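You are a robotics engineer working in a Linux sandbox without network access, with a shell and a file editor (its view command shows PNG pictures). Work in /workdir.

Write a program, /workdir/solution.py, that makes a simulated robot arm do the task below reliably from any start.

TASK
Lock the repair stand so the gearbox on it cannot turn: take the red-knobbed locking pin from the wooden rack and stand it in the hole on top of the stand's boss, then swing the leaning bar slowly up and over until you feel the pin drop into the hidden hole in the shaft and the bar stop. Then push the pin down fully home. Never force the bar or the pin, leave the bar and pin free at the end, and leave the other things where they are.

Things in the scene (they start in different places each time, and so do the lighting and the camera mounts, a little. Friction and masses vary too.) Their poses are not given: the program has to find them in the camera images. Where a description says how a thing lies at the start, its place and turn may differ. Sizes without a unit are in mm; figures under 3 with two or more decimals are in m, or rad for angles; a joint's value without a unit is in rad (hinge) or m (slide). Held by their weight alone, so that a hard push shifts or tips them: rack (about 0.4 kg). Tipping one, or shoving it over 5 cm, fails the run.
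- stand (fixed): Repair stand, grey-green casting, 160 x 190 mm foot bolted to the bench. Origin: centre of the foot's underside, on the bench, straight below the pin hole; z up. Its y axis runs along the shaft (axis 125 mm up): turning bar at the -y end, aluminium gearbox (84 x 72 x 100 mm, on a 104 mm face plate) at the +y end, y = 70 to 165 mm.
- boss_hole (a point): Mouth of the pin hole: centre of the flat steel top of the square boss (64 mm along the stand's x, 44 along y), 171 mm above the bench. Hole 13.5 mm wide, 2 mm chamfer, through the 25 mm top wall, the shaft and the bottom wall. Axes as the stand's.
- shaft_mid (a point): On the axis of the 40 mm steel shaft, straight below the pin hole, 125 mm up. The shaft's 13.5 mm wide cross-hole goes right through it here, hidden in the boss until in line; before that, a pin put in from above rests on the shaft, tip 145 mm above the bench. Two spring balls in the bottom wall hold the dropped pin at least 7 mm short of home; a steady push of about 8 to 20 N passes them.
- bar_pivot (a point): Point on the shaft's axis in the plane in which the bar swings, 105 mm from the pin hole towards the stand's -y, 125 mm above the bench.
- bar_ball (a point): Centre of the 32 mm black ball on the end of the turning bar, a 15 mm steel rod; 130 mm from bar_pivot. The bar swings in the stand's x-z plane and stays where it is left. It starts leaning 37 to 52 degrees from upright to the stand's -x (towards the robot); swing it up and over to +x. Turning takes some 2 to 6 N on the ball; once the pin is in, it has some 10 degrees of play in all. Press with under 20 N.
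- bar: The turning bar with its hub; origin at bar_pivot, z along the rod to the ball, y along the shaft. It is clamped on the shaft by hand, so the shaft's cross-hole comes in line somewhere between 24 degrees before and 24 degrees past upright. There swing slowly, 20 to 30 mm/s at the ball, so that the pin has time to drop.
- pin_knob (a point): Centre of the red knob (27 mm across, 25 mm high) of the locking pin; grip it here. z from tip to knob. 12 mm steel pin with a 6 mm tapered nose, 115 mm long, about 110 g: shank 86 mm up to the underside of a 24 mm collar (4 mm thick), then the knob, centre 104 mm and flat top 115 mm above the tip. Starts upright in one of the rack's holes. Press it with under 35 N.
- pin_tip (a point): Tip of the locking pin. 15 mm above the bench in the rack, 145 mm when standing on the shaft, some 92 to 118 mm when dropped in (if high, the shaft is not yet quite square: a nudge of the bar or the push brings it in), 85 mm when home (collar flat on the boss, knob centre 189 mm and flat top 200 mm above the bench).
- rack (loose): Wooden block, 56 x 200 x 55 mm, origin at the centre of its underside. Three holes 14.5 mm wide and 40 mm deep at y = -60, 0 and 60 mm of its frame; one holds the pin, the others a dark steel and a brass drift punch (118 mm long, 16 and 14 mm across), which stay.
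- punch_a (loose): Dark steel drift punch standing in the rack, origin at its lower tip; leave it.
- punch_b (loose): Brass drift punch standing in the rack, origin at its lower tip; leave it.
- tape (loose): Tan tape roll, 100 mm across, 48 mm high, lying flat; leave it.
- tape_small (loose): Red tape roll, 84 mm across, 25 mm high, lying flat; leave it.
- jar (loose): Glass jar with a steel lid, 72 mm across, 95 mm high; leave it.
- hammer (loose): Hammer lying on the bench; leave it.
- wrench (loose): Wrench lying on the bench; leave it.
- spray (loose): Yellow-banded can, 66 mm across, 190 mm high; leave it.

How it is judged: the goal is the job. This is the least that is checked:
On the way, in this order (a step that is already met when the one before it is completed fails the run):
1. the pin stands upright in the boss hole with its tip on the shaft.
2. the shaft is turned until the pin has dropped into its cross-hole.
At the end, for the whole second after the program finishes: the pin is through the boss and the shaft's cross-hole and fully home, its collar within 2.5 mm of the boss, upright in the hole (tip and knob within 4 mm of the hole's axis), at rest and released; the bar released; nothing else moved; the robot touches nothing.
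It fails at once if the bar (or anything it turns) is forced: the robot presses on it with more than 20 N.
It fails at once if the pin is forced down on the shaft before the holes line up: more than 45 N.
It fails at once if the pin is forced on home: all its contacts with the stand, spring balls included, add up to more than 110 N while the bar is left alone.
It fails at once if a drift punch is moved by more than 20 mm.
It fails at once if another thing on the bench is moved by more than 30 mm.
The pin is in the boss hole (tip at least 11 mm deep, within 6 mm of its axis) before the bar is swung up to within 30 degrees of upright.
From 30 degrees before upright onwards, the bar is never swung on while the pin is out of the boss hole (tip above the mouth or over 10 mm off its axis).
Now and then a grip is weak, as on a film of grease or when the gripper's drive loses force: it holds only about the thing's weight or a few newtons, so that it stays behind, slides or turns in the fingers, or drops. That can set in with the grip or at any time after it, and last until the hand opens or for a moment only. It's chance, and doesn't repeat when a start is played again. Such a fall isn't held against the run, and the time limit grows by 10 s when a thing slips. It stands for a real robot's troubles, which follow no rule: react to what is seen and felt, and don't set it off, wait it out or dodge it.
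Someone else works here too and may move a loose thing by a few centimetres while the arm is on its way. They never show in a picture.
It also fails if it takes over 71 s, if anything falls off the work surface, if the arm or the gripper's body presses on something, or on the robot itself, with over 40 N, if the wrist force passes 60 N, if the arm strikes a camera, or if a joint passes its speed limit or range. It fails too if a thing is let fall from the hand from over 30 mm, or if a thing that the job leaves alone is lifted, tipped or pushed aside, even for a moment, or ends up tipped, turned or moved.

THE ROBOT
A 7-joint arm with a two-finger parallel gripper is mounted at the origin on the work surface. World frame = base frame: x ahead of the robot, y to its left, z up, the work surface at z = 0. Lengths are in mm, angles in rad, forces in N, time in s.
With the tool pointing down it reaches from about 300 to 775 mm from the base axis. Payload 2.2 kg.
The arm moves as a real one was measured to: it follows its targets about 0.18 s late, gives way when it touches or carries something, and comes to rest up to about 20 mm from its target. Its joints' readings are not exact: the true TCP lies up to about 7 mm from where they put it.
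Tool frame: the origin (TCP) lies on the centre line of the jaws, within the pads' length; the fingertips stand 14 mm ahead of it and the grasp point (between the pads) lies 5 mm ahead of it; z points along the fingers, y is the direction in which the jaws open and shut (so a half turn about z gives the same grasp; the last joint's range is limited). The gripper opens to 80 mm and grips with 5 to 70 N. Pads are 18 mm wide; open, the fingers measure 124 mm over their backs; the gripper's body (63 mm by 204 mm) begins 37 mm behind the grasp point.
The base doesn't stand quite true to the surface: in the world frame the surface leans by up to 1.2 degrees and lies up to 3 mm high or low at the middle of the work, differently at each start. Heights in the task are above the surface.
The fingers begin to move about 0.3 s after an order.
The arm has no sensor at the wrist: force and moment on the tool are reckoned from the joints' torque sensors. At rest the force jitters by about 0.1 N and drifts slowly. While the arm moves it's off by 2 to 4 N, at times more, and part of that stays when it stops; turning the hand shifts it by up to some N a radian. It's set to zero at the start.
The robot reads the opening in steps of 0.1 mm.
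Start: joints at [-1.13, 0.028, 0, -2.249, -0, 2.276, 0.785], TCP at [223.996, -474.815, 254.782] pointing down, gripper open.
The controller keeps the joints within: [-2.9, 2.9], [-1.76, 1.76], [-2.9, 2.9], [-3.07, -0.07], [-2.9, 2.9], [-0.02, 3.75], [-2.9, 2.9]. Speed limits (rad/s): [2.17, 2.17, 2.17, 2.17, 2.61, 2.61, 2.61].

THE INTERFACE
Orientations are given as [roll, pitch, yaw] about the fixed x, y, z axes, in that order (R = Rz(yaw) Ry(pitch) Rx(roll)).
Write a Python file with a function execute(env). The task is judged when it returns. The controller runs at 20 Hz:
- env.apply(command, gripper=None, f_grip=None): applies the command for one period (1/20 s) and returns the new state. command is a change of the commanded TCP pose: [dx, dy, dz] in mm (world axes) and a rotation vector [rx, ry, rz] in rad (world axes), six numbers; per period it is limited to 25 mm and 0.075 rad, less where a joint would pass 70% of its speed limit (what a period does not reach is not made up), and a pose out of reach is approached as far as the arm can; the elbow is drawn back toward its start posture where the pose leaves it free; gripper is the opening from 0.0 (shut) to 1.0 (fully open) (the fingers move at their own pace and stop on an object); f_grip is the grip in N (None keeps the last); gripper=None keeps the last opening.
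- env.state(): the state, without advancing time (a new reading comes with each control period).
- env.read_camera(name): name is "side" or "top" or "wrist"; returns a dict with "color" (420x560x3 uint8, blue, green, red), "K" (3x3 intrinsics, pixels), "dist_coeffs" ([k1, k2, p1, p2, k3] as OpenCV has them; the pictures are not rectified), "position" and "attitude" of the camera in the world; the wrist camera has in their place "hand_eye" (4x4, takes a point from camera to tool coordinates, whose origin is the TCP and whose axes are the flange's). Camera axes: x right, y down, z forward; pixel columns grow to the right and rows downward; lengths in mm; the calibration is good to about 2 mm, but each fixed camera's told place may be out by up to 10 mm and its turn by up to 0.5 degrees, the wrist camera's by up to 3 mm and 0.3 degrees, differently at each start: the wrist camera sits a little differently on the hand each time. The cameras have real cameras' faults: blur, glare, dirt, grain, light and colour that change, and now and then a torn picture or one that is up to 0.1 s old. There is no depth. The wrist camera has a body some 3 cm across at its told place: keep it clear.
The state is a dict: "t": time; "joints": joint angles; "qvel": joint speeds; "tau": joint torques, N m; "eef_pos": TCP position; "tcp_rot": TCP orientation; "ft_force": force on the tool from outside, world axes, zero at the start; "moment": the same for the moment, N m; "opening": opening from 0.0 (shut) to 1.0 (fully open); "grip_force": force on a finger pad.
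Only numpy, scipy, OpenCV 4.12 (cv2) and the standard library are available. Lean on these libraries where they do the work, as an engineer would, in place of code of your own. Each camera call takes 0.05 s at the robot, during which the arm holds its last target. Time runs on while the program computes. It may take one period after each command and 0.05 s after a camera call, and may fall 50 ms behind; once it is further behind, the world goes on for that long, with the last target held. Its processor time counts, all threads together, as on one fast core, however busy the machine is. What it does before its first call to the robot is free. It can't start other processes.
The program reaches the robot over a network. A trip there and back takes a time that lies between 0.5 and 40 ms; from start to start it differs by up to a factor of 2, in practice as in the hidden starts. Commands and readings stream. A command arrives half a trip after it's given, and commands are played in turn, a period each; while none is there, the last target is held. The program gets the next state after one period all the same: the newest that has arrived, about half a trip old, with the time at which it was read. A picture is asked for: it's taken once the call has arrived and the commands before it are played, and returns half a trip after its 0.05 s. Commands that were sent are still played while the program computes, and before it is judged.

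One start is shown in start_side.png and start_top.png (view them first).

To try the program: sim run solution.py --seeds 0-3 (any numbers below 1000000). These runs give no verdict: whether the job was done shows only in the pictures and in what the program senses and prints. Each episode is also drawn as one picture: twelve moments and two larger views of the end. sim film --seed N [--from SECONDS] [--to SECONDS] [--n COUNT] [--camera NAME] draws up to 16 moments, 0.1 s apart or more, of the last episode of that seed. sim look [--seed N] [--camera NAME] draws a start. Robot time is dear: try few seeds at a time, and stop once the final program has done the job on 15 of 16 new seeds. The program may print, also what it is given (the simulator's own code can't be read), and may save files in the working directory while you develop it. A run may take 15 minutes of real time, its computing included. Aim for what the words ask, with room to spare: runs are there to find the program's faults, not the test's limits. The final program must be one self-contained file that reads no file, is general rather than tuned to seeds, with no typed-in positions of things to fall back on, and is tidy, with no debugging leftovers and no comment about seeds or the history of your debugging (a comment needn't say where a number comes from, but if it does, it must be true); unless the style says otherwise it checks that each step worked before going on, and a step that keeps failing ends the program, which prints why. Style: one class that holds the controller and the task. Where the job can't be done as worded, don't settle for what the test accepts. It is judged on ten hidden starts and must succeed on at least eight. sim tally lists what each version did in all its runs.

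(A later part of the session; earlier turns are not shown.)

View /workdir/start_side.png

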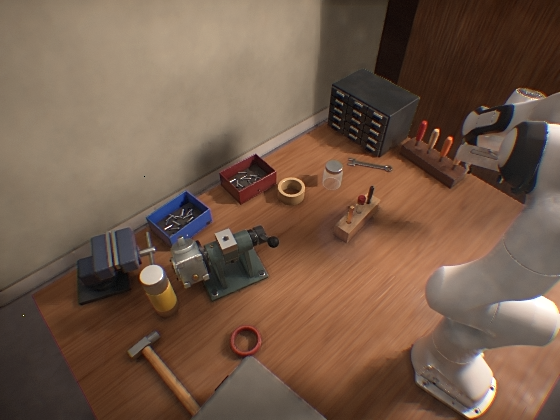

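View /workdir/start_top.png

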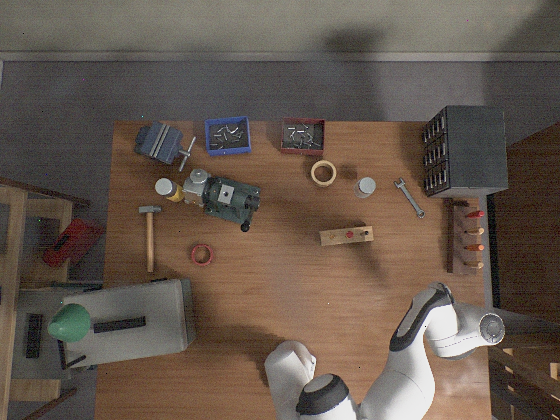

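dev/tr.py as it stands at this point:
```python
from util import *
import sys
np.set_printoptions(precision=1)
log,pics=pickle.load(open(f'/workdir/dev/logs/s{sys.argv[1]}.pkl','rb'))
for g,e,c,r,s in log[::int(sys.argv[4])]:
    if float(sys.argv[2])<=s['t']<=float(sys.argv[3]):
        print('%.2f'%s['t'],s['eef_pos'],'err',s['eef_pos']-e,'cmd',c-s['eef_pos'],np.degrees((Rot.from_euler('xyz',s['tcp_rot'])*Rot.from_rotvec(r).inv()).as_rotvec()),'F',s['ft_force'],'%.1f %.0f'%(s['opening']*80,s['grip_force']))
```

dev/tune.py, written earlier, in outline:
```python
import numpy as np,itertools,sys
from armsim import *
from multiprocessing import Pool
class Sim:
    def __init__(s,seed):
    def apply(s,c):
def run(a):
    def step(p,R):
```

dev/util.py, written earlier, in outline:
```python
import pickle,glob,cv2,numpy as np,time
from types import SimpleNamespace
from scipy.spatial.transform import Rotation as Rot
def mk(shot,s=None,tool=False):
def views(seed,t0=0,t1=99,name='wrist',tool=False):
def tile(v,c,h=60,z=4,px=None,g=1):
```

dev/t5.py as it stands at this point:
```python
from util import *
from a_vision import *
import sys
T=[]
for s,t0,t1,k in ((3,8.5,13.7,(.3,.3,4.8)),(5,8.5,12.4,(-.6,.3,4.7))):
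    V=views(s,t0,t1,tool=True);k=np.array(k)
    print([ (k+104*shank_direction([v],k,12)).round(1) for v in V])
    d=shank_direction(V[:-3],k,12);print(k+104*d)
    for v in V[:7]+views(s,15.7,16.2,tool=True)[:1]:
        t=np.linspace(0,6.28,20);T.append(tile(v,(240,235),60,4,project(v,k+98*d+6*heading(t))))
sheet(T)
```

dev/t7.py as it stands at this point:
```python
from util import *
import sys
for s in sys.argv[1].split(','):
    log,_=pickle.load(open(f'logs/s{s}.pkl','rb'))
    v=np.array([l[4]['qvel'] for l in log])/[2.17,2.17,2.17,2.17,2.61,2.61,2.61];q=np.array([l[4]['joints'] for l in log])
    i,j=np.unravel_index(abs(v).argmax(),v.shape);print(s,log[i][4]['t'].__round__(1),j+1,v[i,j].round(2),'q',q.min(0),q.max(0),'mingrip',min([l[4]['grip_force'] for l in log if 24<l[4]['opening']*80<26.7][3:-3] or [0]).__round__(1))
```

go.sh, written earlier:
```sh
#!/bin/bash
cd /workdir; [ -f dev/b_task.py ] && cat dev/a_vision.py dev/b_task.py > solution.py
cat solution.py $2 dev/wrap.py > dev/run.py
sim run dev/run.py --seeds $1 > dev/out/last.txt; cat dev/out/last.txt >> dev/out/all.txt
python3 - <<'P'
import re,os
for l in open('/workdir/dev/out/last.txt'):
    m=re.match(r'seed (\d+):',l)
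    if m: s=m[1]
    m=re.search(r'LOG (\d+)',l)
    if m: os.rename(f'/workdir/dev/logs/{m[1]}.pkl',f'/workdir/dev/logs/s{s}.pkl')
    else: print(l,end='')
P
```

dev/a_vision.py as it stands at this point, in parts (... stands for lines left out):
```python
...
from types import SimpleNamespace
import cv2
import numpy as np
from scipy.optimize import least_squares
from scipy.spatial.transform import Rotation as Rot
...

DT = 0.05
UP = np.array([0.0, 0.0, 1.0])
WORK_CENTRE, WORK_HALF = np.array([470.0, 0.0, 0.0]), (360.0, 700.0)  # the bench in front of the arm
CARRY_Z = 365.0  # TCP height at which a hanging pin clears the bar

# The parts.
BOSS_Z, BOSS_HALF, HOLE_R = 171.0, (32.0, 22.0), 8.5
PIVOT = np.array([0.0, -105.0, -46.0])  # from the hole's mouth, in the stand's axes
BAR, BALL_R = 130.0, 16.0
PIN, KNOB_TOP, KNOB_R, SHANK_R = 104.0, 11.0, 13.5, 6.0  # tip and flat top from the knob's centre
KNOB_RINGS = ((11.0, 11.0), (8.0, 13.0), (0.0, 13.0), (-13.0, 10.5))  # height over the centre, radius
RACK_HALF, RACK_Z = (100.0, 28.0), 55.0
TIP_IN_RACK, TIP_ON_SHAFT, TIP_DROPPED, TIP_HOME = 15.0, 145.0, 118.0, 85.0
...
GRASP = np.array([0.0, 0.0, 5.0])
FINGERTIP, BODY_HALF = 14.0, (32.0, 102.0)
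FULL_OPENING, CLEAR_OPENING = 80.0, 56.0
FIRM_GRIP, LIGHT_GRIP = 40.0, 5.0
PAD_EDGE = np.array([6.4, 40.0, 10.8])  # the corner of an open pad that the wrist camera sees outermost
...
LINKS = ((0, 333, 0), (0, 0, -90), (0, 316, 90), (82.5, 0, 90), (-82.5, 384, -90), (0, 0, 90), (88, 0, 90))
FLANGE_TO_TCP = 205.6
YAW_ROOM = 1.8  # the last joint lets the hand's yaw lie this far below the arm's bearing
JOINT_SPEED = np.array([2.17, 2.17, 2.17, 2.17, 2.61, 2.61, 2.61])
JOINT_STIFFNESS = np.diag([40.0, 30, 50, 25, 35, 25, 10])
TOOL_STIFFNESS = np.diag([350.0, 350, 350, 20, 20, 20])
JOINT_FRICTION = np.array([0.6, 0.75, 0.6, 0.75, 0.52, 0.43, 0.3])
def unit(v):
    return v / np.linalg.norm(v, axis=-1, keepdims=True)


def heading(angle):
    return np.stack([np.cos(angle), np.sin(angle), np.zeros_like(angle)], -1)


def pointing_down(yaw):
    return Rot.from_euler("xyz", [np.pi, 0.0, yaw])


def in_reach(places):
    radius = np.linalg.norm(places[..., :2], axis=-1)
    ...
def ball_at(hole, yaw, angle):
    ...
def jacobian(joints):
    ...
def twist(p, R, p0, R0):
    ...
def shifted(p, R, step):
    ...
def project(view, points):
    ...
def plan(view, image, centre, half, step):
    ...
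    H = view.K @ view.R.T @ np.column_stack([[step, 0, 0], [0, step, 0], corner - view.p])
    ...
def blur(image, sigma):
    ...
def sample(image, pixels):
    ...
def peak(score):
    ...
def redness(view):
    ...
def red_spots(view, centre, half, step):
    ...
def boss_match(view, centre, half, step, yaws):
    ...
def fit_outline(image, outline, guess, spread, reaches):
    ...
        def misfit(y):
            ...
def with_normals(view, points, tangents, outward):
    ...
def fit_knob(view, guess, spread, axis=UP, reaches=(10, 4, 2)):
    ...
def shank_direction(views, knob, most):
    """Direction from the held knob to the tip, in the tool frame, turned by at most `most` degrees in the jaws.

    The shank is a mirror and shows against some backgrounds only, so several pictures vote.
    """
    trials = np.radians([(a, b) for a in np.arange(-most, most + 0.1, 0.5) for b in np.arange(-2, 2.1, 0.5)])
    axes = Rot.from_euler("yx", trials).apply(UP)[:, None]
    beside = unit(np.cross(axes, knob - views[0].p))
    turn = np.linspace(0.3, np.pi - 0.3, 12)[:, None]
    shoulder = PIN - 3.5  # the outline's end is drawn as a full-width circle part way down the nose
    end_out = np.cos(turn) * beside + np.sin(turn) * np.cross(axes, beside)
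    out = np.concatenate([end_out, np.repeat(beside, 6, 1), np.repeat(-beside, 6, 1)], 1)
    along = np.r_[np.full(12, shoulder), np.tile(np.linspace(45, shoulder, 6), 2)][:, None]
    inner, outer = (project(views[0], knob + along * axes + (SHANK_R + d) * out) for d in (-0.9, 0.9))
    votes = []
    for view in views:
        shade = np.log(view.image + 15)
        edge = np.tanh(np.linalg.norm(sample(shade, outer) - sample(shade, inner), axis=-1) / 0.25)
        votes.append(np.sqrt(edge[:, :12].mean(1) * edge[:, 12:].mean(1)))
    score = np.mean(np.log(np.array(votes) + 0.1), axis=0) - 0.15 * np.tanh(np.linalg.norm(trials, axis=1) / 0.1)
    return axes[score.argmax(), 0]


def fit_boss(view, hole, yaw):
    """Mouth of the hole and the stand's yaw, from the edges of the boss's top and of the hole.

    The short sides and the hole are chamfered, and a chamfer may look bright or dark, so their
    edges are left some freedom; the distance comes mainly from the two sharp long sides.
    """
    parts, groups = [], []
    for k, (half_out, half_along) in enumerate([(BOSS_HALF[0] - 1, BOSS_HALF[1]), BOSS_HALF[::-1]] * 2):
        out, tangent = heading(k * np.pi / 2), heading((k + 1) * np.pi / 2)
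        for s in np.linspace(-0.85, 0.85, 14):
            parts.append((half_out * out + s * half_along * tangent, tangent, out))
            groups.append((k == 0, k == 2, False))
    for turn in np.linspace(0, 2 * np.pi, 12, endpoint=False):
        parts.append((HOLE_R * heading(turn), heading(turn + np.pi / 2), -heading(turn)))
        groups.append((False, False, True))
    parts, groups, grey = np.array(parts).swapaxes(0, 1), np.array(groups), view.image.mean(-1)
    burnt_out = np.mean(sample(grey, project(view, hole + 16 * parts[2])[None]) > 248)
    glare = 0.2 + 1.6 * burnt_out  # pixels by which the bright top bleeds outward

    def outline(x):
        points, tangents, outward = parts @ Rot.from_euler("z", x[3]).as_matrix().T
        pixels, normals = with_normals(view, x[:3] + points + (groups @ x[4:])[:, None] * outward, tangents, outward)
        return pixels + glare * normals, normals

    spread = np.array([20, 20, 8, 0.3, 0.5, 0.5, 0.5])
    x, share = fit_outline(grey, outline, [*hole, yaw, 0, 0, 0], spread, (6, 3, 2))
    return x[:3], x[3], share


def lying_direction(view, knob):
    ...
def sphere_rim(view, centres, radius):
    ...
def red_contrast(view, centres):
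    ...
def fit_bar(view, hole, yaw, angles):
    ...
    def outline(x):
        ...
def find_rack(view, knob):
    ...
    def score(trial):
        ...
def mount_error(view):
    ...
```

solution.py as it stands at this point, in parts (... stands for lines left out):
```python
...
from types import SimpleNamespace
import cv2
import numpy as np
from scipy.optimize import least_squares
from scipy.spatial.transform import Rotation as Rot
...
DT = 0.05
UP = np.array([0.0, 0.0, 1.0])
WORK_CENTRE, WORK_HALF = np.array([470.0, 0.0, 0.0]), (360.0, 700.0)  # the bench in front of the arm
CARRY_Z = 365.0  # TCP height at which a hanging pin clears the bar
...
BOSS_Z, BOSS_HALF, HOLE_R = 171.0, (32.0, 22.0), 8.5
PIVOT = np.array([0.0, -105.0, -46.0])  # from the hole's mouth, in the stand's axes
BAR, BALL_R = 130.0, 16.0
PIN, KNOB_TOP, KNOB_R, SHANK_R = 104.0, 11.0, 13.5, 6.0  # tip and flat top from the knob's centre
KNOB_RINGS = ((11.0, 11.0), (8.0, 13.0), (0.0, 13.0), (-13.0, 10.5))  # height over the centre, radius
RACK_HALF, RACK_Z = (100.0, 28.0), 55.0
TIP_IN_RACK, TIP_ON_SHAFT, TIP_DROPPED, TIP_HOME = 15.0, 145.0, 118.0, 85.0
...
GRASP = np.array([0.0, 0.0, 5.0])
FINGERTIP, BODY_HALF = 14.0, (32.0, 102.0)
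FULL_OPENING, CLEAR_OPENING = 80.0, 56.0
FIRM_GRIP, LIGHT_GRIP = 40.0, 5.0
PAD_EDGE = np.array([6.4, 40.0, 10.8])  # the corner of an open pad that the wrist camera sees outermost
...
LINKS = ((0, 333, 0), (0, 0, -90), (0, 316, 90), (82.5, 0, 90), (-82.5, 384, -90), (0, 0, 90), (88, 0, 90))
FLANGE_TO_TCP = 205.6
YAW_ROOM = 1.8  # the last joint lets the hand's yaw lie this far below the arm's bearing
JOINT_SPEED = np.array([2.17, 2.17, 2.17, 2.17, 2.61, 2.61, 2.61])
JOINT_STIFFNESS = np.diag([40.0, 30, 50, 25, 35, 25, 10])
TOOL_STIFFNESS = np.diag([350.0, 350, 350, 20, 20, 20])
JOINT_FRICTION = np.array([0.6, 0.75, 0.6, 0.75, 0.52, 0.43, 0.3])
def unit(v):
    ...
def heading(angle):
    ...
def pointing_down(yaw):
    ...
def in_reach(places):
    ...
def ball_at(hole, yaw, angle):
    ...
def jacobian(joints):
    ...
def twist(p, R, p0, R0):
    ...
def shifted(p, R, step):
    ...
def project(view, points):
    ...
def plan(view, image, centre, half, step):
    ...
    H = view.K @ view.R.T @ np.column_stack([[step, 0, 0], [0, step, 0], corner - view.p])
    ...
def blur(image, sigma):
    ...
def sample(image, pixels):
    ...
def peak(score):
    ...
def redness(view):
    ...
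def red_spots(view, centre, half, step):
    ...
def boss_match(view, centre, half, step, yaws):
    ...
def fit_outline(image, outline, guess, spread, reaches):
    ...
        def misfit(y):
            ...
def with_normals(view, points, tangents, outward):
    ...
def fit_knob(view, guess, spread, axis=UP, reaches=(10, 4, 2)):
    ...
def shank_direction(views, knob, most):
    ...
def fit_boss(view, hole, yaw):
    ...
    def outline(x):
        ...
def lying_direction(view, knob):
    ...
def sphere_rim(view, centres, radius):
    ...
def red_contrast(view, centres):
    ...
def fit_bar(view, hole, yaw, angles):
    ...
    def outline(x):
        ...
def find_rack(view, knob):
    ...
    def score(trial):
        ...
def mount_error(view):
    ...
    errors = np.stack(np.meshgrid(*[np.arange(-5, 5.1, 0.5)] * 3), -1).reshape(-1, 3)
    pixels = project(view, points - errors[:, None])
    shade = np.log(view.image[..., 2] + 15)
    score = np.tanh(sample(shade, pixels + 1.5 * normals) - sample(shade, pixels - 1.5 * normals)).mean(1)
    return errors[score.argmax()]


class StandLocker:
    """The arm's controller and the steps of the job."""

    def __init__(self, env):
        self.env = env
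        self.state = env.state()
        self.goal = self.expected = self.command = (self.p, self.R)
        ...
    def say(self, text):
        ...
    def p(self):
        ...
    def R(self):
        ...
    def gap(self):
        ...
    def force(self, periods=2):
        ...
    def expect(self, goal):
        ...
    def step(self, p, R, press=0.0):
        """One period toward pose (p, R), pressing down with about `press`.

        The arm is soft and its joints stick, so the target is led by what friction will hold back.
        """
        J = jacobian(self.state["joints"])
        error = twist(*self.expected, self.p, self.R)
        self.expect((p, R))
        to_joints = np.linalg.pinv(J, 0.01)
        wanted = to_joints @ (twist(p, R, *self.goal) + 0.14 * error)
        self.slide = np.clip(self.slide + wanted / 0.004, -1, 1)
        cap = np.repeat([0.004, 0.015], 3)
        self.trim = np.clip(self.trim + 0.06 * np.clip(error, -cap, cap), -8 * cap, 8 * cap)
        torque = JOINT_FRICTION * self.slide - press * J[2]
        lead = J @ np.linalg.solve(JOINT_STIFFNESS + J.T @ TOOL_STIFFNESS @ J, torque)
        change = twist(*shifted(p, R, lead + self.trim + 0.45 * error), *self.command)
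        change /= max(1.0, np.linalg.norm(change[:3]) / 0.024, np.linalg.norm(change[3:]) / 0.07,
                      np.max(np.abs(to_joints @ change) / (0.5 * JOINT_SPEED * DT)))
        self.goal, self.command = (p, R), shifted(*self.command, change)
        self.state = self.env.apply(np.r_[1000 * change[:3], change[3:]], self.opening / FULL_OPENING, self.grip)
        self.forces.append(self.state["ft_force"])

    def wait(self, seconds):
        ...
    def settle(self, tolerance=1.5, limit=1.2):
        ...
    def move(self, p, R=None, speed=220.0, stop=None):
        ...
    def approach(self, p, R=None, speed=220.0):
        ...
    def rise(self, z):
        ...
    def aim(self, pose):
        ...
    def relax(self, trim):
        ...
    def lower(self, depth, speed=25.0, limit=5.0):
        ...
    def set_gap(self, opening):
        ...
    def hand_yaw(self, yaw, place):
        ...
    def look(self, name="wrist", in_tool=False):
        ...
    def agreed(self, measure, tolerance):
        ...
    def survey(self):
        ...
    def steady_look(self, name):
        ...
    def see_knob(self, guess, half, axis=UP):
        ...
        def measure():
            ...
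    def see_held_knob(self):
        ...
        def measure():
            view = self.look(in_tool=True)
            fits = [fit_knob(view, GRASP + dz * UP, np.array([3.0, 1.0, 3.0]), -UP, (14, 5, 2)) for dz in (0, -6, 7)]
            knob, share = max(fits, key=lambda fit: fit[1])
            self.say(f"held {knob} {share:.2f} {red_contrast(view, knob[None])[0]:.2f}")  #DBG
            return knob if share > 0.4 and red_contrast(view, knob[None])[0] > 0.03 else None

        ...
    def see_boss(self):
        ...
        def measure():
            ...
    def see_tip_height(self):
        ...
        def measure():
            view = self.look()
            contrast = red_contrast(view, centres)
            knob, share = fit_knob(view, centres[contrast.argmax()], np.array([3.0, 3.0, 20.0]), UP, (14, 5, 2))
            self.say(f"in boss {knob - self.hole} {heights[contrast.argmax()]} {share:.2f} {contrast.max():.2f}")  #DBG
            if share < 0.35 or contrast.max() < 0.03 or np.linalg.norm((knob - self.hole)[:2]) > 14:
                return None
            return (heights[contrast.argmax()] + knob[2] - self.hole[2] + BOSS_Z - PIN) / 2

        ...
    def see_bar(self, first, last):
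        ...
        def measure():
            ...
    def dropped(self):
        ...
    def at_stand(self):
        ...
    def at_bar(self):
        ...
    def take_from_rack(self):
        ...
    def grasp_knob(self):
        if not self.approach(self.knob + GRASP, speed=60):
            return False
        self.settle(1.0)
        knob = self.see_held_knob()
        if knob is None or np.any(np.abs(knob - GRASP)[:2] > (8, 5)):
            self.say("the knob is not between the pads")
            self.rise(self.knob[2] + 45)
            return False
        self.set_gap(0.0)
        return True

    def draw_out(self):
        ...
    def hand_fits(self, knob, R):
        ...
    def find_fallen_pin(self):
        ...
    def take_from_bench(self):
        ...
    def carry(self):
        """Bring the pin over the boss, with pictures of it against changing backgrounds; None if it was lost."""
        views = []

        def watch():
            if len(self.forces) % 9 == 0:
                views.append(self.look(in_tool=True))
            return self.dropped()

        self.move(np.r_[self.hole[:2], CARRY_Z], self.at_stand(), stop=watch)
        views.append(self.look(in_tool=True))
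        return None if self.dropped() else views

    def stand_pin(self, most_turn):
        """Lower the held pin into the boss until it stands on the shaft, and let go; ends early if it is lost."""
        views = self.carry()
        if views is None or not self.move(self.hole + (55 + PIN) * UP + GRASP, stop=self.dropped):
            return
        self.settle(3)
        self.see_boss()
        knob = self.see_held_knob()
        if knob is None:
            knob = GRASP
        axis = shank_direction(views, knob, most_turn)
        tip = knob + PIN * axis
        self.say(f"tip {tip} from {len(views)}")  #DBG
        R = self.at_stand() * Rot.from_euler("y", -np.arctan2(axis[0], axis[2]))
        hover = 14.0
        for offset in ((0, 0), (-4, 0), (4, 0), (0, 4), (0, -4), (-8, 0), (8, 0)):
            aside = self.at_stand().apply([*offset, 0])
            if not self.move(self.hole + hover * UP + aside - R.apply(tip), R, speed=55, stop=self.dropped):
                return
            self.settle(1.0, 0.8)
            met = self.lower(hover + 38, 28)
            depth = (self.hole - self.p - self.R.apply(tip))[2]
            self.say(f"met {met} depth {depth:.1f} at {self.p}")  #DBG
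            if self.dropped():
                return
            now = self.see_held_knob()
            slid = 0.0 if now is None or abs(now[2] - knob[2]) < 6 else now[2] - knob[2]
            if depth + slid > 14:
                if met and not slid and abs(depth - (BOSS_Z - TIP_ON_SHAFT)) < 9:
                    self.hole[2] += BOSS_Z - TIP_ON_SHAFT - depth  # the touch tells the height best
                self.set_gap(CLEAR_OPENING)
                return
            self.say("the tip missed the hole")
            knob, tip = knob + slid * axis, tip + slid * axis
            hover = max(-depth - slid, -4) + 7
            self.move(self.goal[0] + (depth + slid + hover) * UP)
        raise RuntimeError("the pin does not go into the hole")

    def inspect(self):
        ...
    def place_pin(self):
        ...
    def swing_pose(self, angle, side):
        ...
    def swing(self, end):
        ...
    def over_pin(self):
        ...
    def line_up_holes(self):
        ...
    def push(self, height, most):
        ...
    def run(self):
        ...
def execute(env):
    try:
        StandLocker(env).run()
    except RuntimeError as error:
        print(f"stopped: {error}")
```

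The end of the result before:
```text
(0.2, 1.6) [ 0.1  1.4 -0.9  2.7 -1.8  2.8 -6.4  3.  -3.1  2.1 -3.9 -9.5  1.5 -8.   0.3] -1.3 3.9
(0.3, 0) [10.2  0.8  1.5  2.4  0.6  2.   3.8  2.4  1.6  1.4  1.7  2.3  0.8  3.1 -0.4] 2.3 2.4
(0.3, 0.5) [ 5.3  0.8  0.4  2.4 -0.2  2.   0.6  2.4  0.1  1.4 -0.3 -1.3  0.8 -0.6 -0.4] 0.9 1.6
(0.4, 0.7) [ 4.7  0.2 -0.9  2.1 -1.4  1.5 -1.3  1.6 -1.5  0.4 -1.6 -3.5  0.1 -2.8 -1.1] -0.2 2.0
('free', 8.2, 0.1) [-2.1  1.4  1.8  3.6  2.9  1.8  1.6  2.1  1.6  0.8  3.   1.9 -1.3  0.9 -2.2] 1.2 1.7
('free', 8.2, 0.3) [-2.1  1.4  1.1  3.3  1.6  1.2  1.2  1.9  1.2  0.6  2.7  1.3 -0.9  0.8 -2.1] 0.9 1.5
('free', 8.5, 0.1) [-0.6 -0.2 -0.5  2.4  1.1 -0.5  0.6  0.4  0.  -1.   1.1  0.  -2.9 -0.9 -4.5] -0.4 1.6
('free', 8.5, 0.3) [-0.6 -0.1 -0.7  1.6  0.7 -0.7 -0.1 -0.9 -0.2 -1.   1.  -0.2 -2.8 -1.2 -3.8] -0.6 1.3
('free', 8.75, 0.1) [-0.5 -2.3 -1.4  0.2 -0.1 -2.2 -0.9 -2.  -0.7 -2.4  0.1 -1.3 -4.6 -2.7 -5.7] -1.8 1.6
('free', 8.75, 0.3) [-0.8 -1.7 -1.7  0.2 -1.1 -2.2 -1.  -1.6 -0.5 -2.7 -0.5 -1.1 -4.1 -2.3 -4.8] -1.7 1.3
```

```bash
cd /workdir/dev; python3 - <<'E'
s=open('a_vision.py').read()
def rep(a,b):
    global s
    assert a in s,a
    s=s.replace(a,b)
rep("(32.0, 22.0), 8.5","(32.0, 22.0), 8.4")
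rep('''    glare = 0.2 + 1.6 * burnt_out  # pixels by which the bright top bleeds outward
''','')
rep("x[4:]","x[4:7]");rep("pixels + glare * normals, normals","pixels + x[7] * normals, normals  # glare makes the bright top bleed outward")
rep("0.5, 0.5, 0.5]","0.5, 0.5, 0.3, 1.0]");rep("[*hole, yaw, 0, 0, 0]","[*hole, yaw, 0, 0, 0, 0.3 + 0.5 * burnt_out]")
open('a_vision.py','w').write(s)
E
python3 tr.py 12 13.2 16 3 | cut -c1-100; cat > tune2.py <<'E'
from tune import *
src=open('a_vision.py').read()+open('b_task.py').read()
class Env:
    def __init__(s,seed): s.S=Sim(seed);s.S.F[[0,2]]*=np.random.default_rng(seed).uniform(.6,1.3);s.t=0
    def state(s):
        P,R,_=fk(s.S.q);return dict(t=s.t,joints=s.S.q,qvel=s.S.v,eef_pos=P,tcp_rot=Rot.from_matrix(R).as_euler('xyz'),ft_force=np.zeros(3),opening=1,grip_force=0)
    def apply(s,c,*a): s.S.apply(c);s.t+=.05;return s.state()
def run2(a):
    seed,reps=a;s=src
    for x,y in reps: assert x in s,x; s=s.replace(x,y)
    g={};exec(s,g);L=g['StandLocker'](Env(seed));UP=g['UP'];R=g['pointing_down'](-1.4);r=np.random.default_rng(seed+99)
    k=np.array([r.uniform(350,630),r.uniform(-450,-180),124]);b=np.array([r.uniform(540,690),r.uniform(0,250),171])
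    L.move(k+105*UP,R);L.settle(4);k=k+r.normal(0,7,3);L.move(k+40*UP);L.settle();L.move(k,speed=60);t=L.env.t;o=[L.settle(1.),L.env.t-t];L.wait(.7)
    L.move(k+55*UP,speed=50);L.rise(365);L.move(np.r_[b[:2],365]);L.move(b+164*UP);L.settle(3);L.wait(.2);b=b+r.normal(0,5,3)
    L.move(b+123*UP,speed=55);L.settle(1,.8);E=[];st=L.goal[0]
    for i in range(18): L.step(st-i*1.4*UP,R);E.append(np.linalg.norm((L.p+L.R.apply([0,0,109])-b)[:2]))
    return o+[np.mean(E[9:]),max(E[9:])]
if __name__=='__main__':
    W="        self.slide = np.clip(self.slide + wanted"
    nul=lambda k:(W,f"        wanted -= {k} * self.state['joints'][2] * (np.eye(7) - to_joints @ J)[2]\n"+W)
    tip=("        self.expect((p, R))\n","        error[:3] += np.cross(error[3:], self.R.apply([0,0,0.06]))\n        self.expect((p, R))\n")
    with Pool(4) as pool:
        for n,reps in dict(base=[],n01=[nul(.01)],n03=[nul(.03)],tip=[tip],n03tip=[nul(.03),tip],n03ki=[nul(.03),("0.06 * np.clip","0.1 * np.clip")],n03kp=[nul(.03),("0.45 * error","0.65 * error")],al=[("0.14 * error","0.07 * error")],n03al=[nul(.03),("0.14 * error","0.08 * error")]).items():
            r=np.array(pool.map(run2,[(s,reps) for s in range(24)]));print(n,r.mean(0),r.max(0),flush=True)
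E
OMP_NUM_THREADS=1 python3 tune2.py
```

```text
13.32 [536.1 110.9 335.8] err [ 0.1 -0.1  0.8] cmd [-1.8 -2.8  2.9] [-0.  -0.1  0.2] F [-3.5  3.4 -1
13.47 [535.8 109.9 334.9] err [-0.4 -0.7  1.3] cmd [ 2.4 -5.9 -8.1] [-0.3 -0.1  0.7] F [-4.3  3.  -0
13.62 [536.4 105.3 328.7] err [-0.6 -2.7  2.6] cmd [  3.8  -6.1 -14.6] [-0.6 -0.1  1.1] F [-0.8  0.5
13.77 [538.8  98.3 316.1] err [ 0.5 -5.9  1.2] cmd [  2.   -0.2 -11.5] [-0.7 -0.1  1. ] F [-2.1  2.1
13.92 [540.4  94.6 303.3] err [ 1.  -6.1 -1.5] cmd [-0.1  4.8  0.3] [-0.4  0.1  0.4] F [-1.4  0.5  1
14.07 [540.6  95.6 298.1] err [ 0.7 -3.8 -2.6] cmd [-1.6  4.8  7.6] [-0.3  0.2  0.1] F [-2.1  1.1 -0
14.22 [540.5  98.2 298.3] err [ 0.6 -1.  -2. ] cmd [-2.6  1.7  8.9] [-0.3  0.1  0.1] F [-2.9  0.7 -0
14.37 [540.5  99.  298.4] err [ 0.6 -0.2 -1.9] cmd [-3.8 -0.2 10.2] [-0.3  0.1  0.1] F [-2.3  1.7 -1
14.52 [540.7  98.  299.2] err [ 0.8 -1.2 -1. ] cmd [-5.1  0.8 10.6] [-0.2  0.  -0. ] F [-3.3  0.3 -0
14.67 [540.9  97.7 300.8] err [ 1.  -1.6  0.5] cmd [-5.7  1.8  8.6] [-0.2 -0.2 -0.1] F [-1.6  2.  -2
14.82 [540.8  98.5 301.4] err [ 0.9 -0.8  1.2] cmd [-3.9  1.4  2.5] [-0.2 -0.2 -0.1] F [-1.   0.3 -0
14.97 [539.6  98.9 299.8] err [-0.3 -0.4  1.5] cmd [-0.2  1.1 -3. ] [-0.2 -0.  -0. ] F [-2.   0.1 -0
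15.12 [538.6  98.5 296.2] err [-1.3 -0.7  1.9] cmd [ 1.5  1.6 -4.2] [-0.2  0.  -0.1] F [-2.4  0.2 -2
15.27 [539.   98.3 291.2] err [-1.  -0.9  1. ] cmd [ 1.4  2.  -3.4] [-0.1 -0.  -0.1] F [-3.6 -0.4 -0
15.42 [539.4  98.6 286. ] err [-0.5 -0.6  0.1] cmd [ 0.8  1.8 -2.1] [-0.1  0.  -0.1] F [-1.7  3.4 -1
15.57 [540.  99. 284.] err [ 0.1 -0.2  2.2] cmd [ 0.   1.2 -4.5] [-0.1 -0.1 -0.1] F [-3.2  2.   3.3]
15.72 [540.2  99.2 283.7] err [ 0.   0.  -0.1] cmd [-0.  -0.6  8.8] [-0.  -0.2 -0.1] F [-4.7  2.3  6
15.87 [540.2  99.1 283.6] err [ 0.1 -0.  -0.2] cmd [ 0.5 -0.7  9.4] [-0.  -0.2 -0.1] F [-3.4  2.3 -1
base [0.8  0.79 0.74 0.94] [1.33 1.2  0.98 1.3 ]
n01 [0.76 0.81 0.67 0.87] [1.32 1.2  0.97 1.23]
n03 [0.71 0.78 0.63 0.85] [1.34 1.2  0.96 1.24]
tip [0.77 0.84 0.7  0.92] [1.21 1.2  0.92 1.29]
n03tip [0.71 0.84 0.61 0.83] [1.23 1.2  0.85 1.15]
n03ki [ 0.75  0.81 23.42 35.79] [  1.1    1.2  550.45 842.25]
n03kp [0.73 0.71 0.67 0.93] [1.01 1.2  1.06 1.38]
al [0.83 0.76 0.86 1.04] [1.32 1.2  1.02 1.59]
n03al [ 0.8   0.69 31.63 45.39] [   1.2     1.2   743.5  1069.17]
```

```bash
cd /workdir/dev; cat > t5.py <<'E'
from util import *
from a_vision import *
import sys
T=[]
for s,t1,k,tc in ((12,13.2,(-2.2,-1,6.1),15.95),(9,13.6,(-2.9,-.2,9.6),17.1),(14,13.2,(-.8,-.4,5.3),16.7),(7,13.8,(2.3,-.1,1.7),17.1)):
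    V=views(s,8.5,t1,tool=True);k=np.array(k)
    print([ (k+104*shank_direction([v],k,12)).round(1) for v in V])
    d=shank_direction(V[:-4],k,12);print(k+104*d)
    for v in [V[0],V[2],V[-1]]+views(s,tc-.2,tc+.2,tool=True)[:1]:
        t=np.linspace(0,6.28,20);T.append(tile(v,(240,225),40,6,project(v,np.vstack([k+100.5*d+6*heading(t),k+104*d])),.7))
sheet(T)
E
python3 t5.py
```

View /workdir/dev/w.png

```text
[array([ -2.2,  -2.8, 110.1]), array([ -0.4,  -1. , 110.1]), array([ -1.3,  -1. , 110.1]), array([ -2.2,  -1.9, 110.1]), array([ -1.3,  -1. , 110.1]), array([ -1.3,  -1. , 110.1]), array([ -1.3,  -1. , 110.1]), array([ -1.3,  -1. , 110.1])]
[ -0.38  -1.   110.08]
[array([ -2. ,  -0.2, 113.6]), array([ -1.1,   0.7, 113.6]), array([ -2.9,  -0.2, 113.6]), array([ -2. ,   0.7, 113.6]), array([ -2. ,  -0.2, 113.6]), array([ -2. ,  -0.2, 113.6]), array([ -2.9,  -0.2, 113.6]), array([ -2.9,  -0.2, 113.6]), array([ -2.9,  -0.2, 113.6])]
[ -1.99  -0.2  113.6 ]
[array([  0.1,  -1.3, 109.3]), array([  1. ,  -0.4, 109.3]), array([ -0.8,  -0.4, 109.3]), array([ -0.8,  -1.3, 109.3]), array([  1. ,  -0.4, 109.3]), array([  1. ,  -0.4, 109.3]), array([  1. ,  -0.4, 109.3]), array([  1. ,  -0.4, 109.3])]
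[  0.11  -0.4  109.3 ]
[array([ -1.3,   0.8, 105.6]), array([ -1.3,   0.8, 105.6]), array([ -1.3,   0.8, 105.6]), array([ -1.3,   0.8, 105.6]), array([ -1.3,   0.8, 105.6]), array([ -1.3,  -0.1, 105.6]), array([ -0.4,  -0.1, 105.7]), array([ -0.4,  -0.1, 105.7]), array([ -1.3,  -0.1, 105.6]), array([ -1.3,  -0.1, 105.6]), array([ -1.3,  -0.1, 105.6]), array([ -1.3,  -0.1, 105.6])]
[ -1.33  -0.1  105.64]
```

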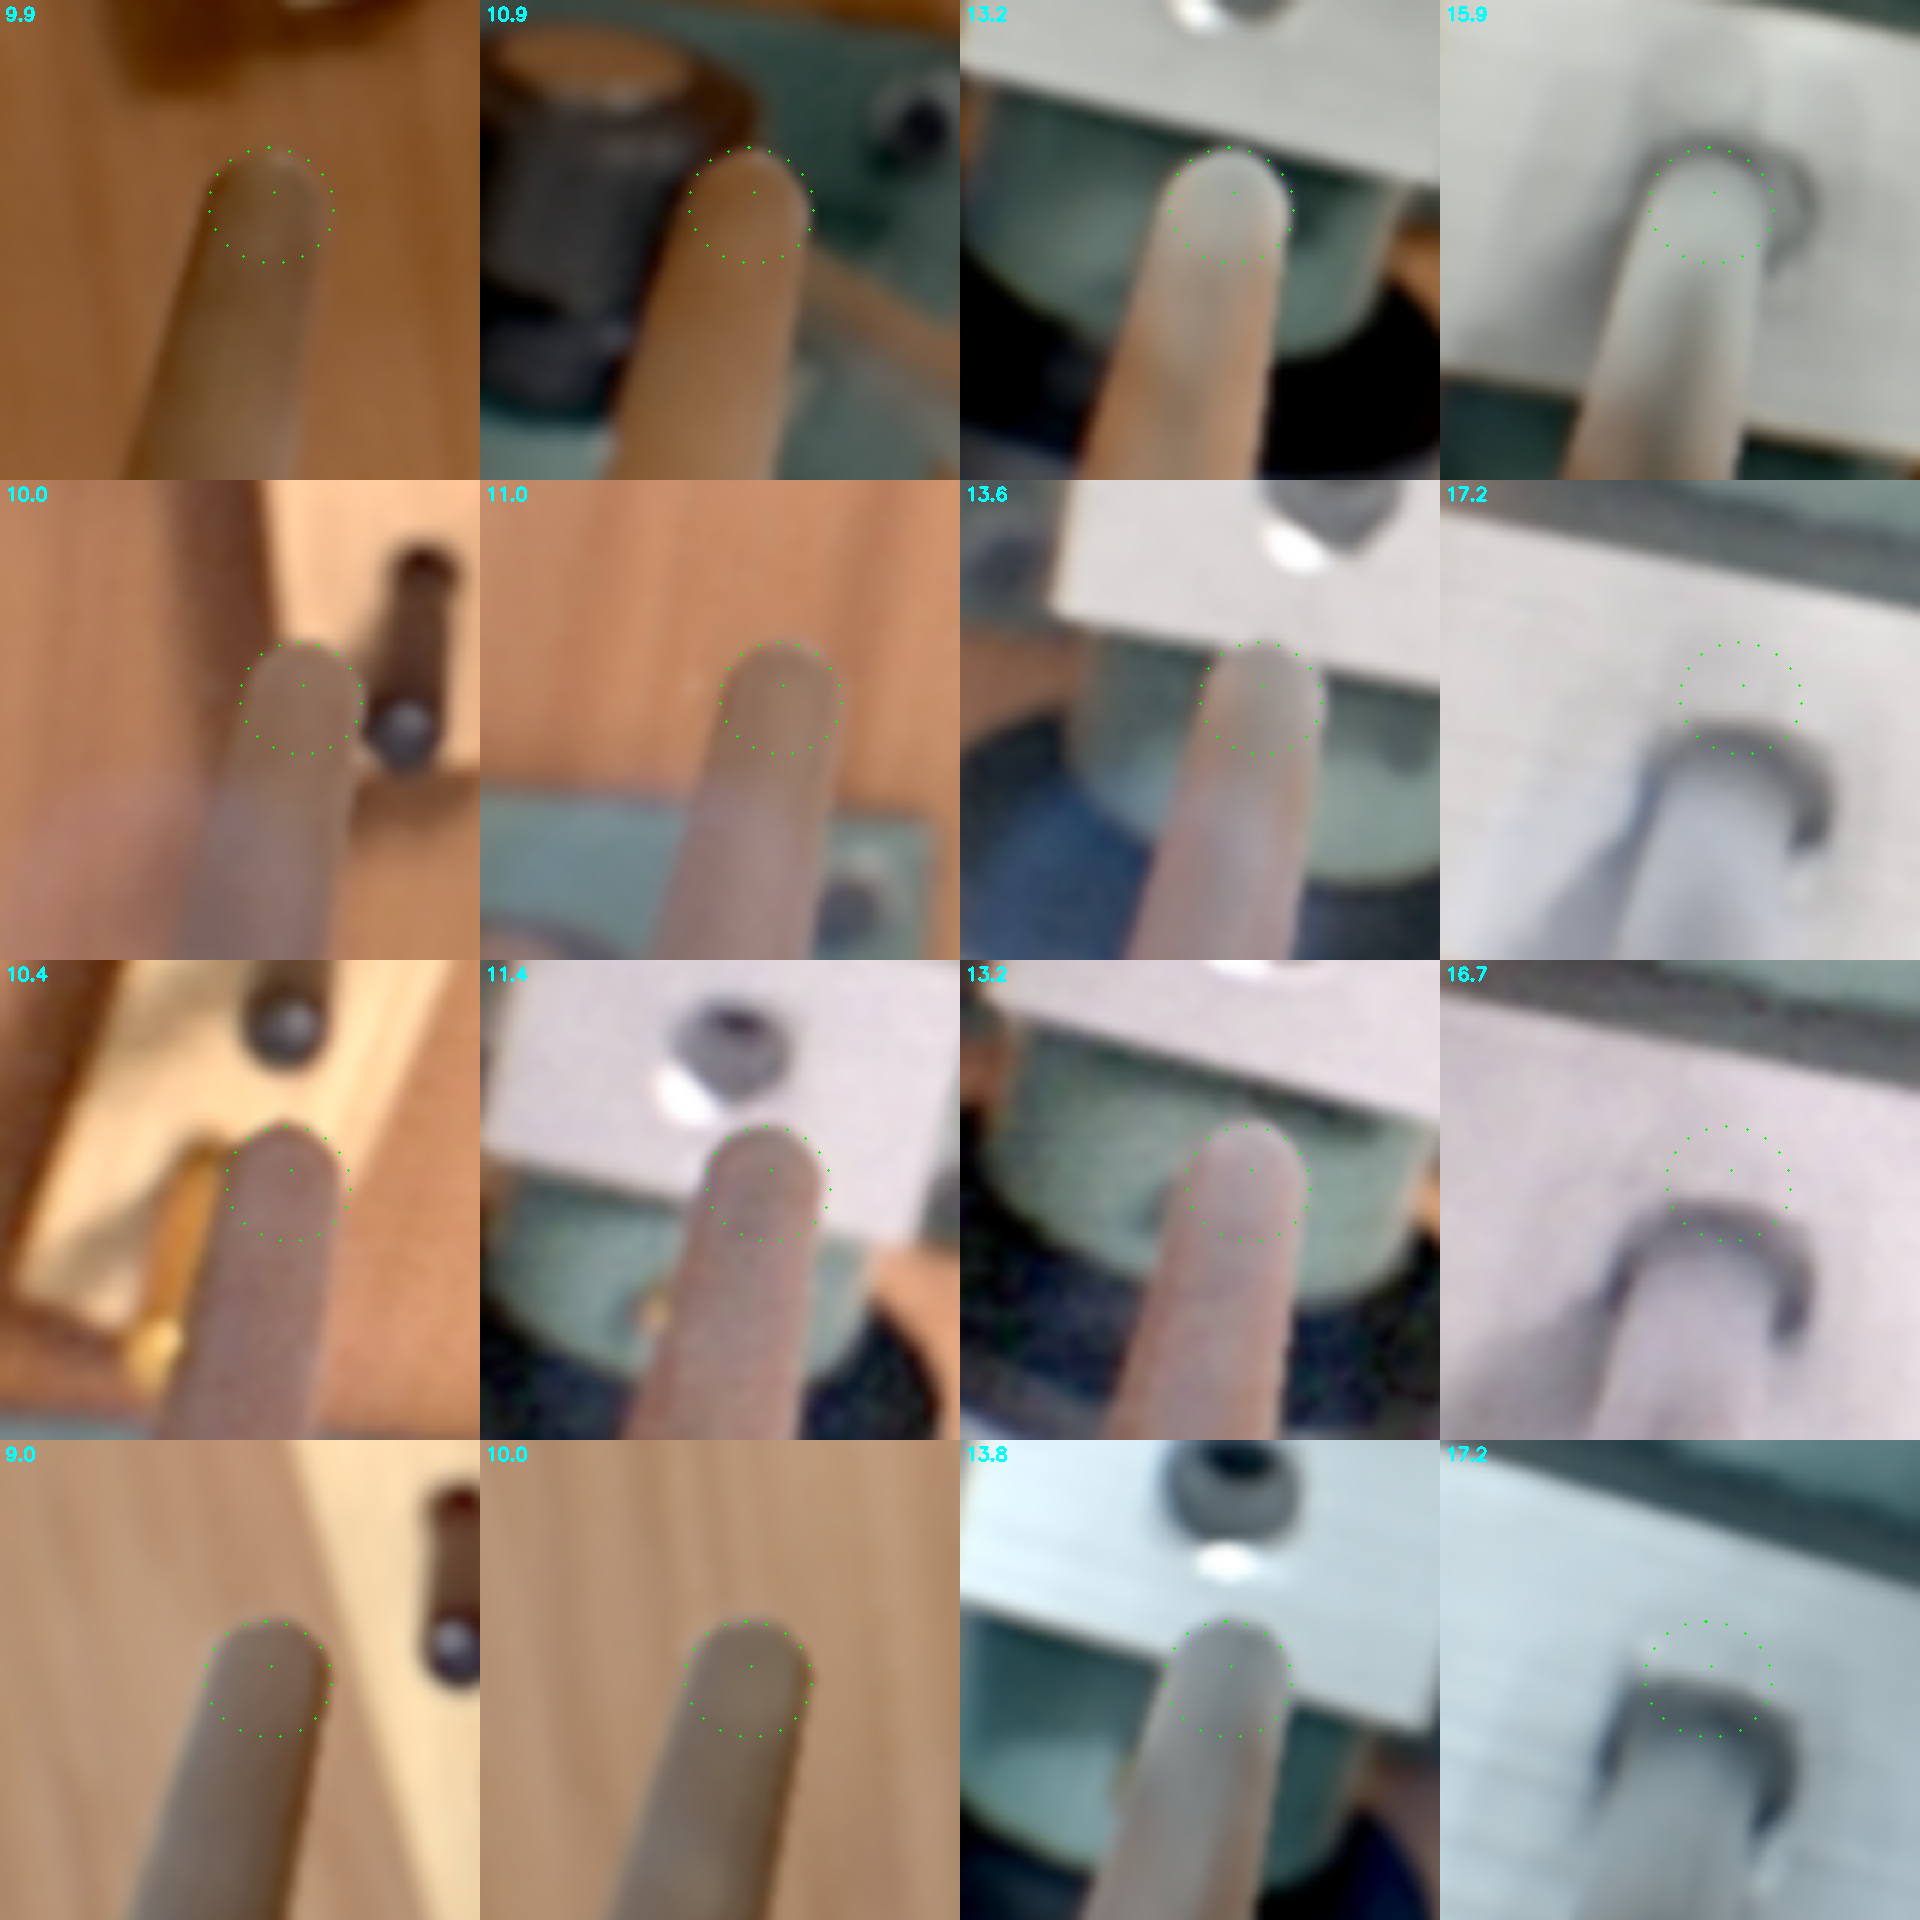

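```bash
cd /workdir/dev; python3 - <<'E'
s=open('a_vision.py').read()
def rep(a,b):
    global s
    assert a in s,a
    s=s.replace(a,b)
rep("shoulder = PIN - 3.5  # the outline's end is drawn as a full-width circle part way down the nose","shoulder = PIN - 6.5  # seen from the camera, the nose hides behind the shank's end")
open('a_vision.py','w').write(s)
s=open('b_task.py').read()
rep("        self.slide = np.clip(self.slide + wanted","        wanted -= 0.03 * self.state[\"joints\"][2] * (np.eye(7) - to_joints @ J)[2]  # the elbow drifts back by itself\n        self.slide = np.clip(self.slide + wanted")
rep("        self.move(np.r_[self.hole[:2], CARRY_Z], self.at_stand(), stop=watch)","        over = self.hole[:2] * min(1.0, 685 / np.linalg.norm(self.hole[:2]))  # the arm reaches less far high up\n        self.move(np.r_[over, CARRY_Z], self.at_stand(), stop=watch)")
rep("abs(depth - (BOSS_Z - TIP_ON_SHAFT)) < 9","abs(depth - (BOSS_Z - TIP_ON_SHAFT)) < 12")
rep('''            return knob if share > 0.4 and red_contrast(view, knob[None])[0] > 0.03 else None
''','''            if share < 0.4 or red_contrast(view, knob[None])[0] < 0.03:
                return None
            return knob + 3.0 * unit(knob - view.p)  # against the dark pads the knob looks a little too near
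''')
rep('''        knob = self.see_held_knob()
        if knob is None or np.any(np.abs(knob - GRASP)[:2] > (8, 5)):''','''        knob = self.see_held_knob()
        if knob is None or np.any(np.abs(knob - GRASP)[:2] > (11, 5)):''')
rep("(knob - self.hole)[:2]) > 14","(knob - self.hole)[:2]) > 17")
open('b_task.py','w').write(s)
E
F='grep -v "  knob \|  held\|in boss\|  bar \[\|drawn, pic\|printed\|boss near"'; ./go.sh 11-18 | eval $F ; python3 t7.py 11,12,13,14,15,16,17,18
```

```text
seed 11: ran (41.58 s, 0.14 s of it while the program computed)
  peaks (forces smoothed over 0.04 s; joint_speed as a share of its limit): {'wrist_N': 19.65, 'joint_speed': 0.52}
     13.5 s  boss [567.2 220.6 171. ] -15.9 0.87 0.93
     13.6 s  boss [567.2 220.6 171.1] -16.0 0.87 0.93
     13.7 s  tip [ -0.6  -1.2 110.3] from 8
     17.5 s  met True depth 26.9 at [566.5 219.6 254.4]
     20.1 s  the pin stands in the boss, tip about 149 mm above the bench
     32.5 s  stop at 28.7 load 3.9 lag 4.2 [4.6 3.7] max [5.4 4. ]
     34.9 s  the pin dropped with the bar at 25 degrees
     38.7 s  pressed 17.8 travel 10.5 [567.4 220.1 213.6] height 85.4
     40.2 s  the pin is home
seed 12: ran (37.32 s, 0.09 s of it while the program computed)
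  peaks (forces smoothed over 0.04 s; joint_speed as a share of its limit): {'wrist_N': 25.35, 'joint_speed': 0.56}
     12.4 s  boss [541.  103.  172.8] -10.6 0.87 0.97
     12.5 s  boss [541.1 102.8 173.6] -10.6 0.89 0.96
     12.6 s  tip [ -0.7  -1.4 112. ] from 4
     16.3 s  met True depth 27.5 at [539.8 100.2 257.7]
     18.9 s  the pin stands in the boss, tip about 147 mm above the bench
     28.0 s  stop at -5.0 load 3.6 lag 2.5 [6.9 3.1] max [5.5 5.5]
     30.3 s  the pin dropped with the bar at -8 degrees
     34.4 s  pressed 21.4 travel 8.6 [540.4 103.2 217.3] height 87.6
     36.0 s  the pin is home
seed 13: ran (40.1 s, 0.08 s of it while the program computed)
  peaks (forces smoothed over 0.04 s; joint_speed as a share of its limit): {'wrist_N': 25.7, 'joint_speed': 0.5}
     12.6 s  boss [627.1 222.2 174.2] -8.4 0.92 0.97
     12.6 s  boss [627.  222.  174.7] -8.4 0.92 0.96
     12.7 s  tip [ -2.8   0.2 111.8] from 6
     16.0 s  met True depth 24.2 at [627.4 219.7 262.1]
     18.6 s  the pin stands in the boss, tip about 145 mm above the bench
     30.7 s  stop at 29.7 load 4.1 lag 3.8 [3.2 3.3] max [1.1 5.4]
     33.1 s  the pin dropped with the bar at 26 degrees
     37.2 s  pressed 22.6 travel 10.3 [626.  220.9 218. ] height 83.8
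     38.8 s  the pin is home
seed 14: ran (39.29 s, 0.08 s of it while the program computed)
  peaks (forces smoothed over 0.04 s; joint_speed as a share of its limit): {'wrist_N': 25.93, 'joint_speed': 0.52}
     12.5 s  boss [553.1  25.6 170.7] 12.8 0.85 0.94
     12.6 s  boss [552.9  25.6 170. ] 12.6 0.85 0.96
     12.7 s  tip [  1.3  -0.9 111.3] from 4
     16.2 s  met True depth 23.7 at [553.8  23.4 257.9]
     18.6 s  the pin stands in the boss, tip about 145 mm above the bench
     29.5 s  stop at 10.8 load 3.6 lag 3.2 [6.5 2.8] max [5.2 5.7]
     32.3 s  the pin dropped with the bar at 8 degrees
     36.4 s  pressed 22.0 travel 10.1 [552.5  24.9 216.9] height 86.3
     38.0 s  the pin is home
seed 15: ran (39.98 s, 0.14 s of it while the program computed)
  peaks (forces smoothed over 0.04 s; joint_speed as a share of its limit): {'wrist_N': 25.56, 'joint_speed': 0.56}
     12.7 s  boss [583.6  45.9 171.5] -15.6 0.87 0.96
     12.8 s  boss [583.5  45.8 172.2] -15.5 0.88 0.97
     12.9 s  tip [ -2.9  -0.1 111.9] from 4
     15.6 s  met True depth 7.0 at [583.1  43.3 276.8]
     15.7 s  the tip missed the hole
     18.8 s  met True depth 27.8 at [583.7  46.5 255.9]
     21.4 s  the pin stands in the boss, tip about 144 mm above the bench
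     30.4 s  stop at -7.6 load 4.0 lag 4.3 [7.7 4.9] max [4.7 5.9]
     32.8 s  the pin dropped with the bar at -12 degrees
     37.0 s  pressed 23.2 travel 10.7 [583.1  45.9 214.7] height 86.7
     38.6 s  the pin is home
seed 16: ran (38.53 s, 0.17 s of it while the program computed)
  peaks (forces smoothed over 0.04 s; joint_speed as a share of its limit): {'wrist_N': 25.59, 'joint_speed': 0.56}
     14.1 s  boss [583.2  11.  173.5] -5.3 0.84 0.88
     14.1 s  boss [583.5  11.3 173.2] -5.4 0.81 0.87
     14.2 s  tip [ -1.2  -0.7 114.3] from 4
     17.6 s  met True depth 24.4 at [583.3   6.8 263.1]
     20.3 s  the pin stands in the boss, tip about 144 mm above the bench
     28.9 s  stop at -12.9 load 4.3 lag 4.4 [6.4 5.5] max [3.  6.1]
     31.3 s  the pin dropped with the bar at -17 degrees
     35.6 s  pressed 23.2 travel 10.7 [582.8  10.2 220. ] height 87.1
     37.2 s  the pin is home
seed 17: ran (46.59 s, 0.11 s of it while the program computed)
  peaks (forces smoothed over 0.04 s; joint_speed as a share of its limit): {'wrist_N': 27.74, 'joint_speed': 0.53}
      8.6 s  the grip is weak
     21.1 s  boss [640.5 -18.  175.9] -4.9 0.83 0.97
     21.1 s  boss [640.5 -17.8 175.6] -4.6 0.84 0.94
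     21.2 s  tip [ -0.6   0.6 108.8] from 5
     24.6 s  met True depth 26.9 at [641.6 -17.1 257.6]
     27.2 s  the pin stands in the boss, tip about 144 mm above the bench
     36.9 s  stop at 3.2 load 4.4 lag 2.9 [8.2 3. ] max [5.  6.2]
     39.3 s  the pin dropped with the bar at -0 degrees
     43.7 s  pressed 25.6 travel 10.2 [639.4 -18.3 217.9] height 85.0
     45.3 s  the pin is home
seed 18: ran (40.22 s, 0.11 s of it while the program computed)
  peaks (forces smoothed over 0.04 s; joint_speed as a share of its limit): {'wrist_N': 26.95, 'joint_speed': 0.68}
     13.2 s  boss [643.8 196.8 177.5] -14.0 0.91 0.94
     13.2 s  boss [643.9 196.8 177.7] -14.1 0.91 0.96
     13.3 s  tip [ -1.8  -1.4 110.7] from 6
     16.8 s  met True depth 24.9 at [642.5 195.2 263.3]
     19.5 s  the pin stands in the boss, tip about 146 mm above the bench
     30.6 s  stop at 11.4 load 3.8 lag 5.0 [8.1 4.4] max [6.5 4.9]
     33.0 s  the pin dropped with the bar at 7 degrees
     37.4 s  pressed 24.4 travel 10.7 [643.7 195.8 221.2] height 84.6
     38.9 s  the pin is home
8 run
11 1.2 7 0.52 q [-1.13 -0.34 -0.05 -2.65 -0.51  1.96 -0.33] [ 0.38  0.32  0.48 -1.84  0.11  2.75  2.62] mingrip 40.0
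12 23.0 6 0.56 q [-1.13 -0.44 -0.17 -2.88 -0.35  1.99 -0.56] [ 0.23  0.18  0.33 -2.02  0.05  2.94  2.48] mingrip 40.0
13 22.7 6 0.5 q [-1.13 -0.28  0.   -2.52 -0.35  1.85 -0.48] [ 0.32  0.51  0.35 -1.48  0.05  2.77  2.65] mingrip 40.0
14 22.7 6 0.52 q [-1.13 -0.24 -0.32 -2.71 -0.09  1.89 -1.72] [ 0.15  0.57  0.2  -1.59  0.6   2.92  1.93] mingrip 40.0
15 25.6 6 0.55 q [-1.13 -0.32 -0.12 -2.81 -0.38  1.97 -0.58] [ 0.07  0.31  0.26 -1.9   0.01  3.01  2.52] mingrip 40.0
16 24.5 6 0.56 q [-1.13 -0.28 -0.17 -2.78 -0.09  1.84 -0.98] [ 0.    0.64  0.19 -1.44  0.12  3.05  2.29] mingrip 40.0
17 31.4 6 0.53 q [-1.13 -0.06 -0.   -2.48 -0.05  1.92 -1.03] [-0.04  0.49  0.21 -1.7   0.14  2.86  2.3 ] mingrip 6.3
18 23.6 5 -0.66 q [-1.13 -0.22  0.   -2.58 -0.86  1.85 -0.39] [ 0.28  0.49  0.31 -1.47  0.03  2.88  2.64] mingrip 40.0
```

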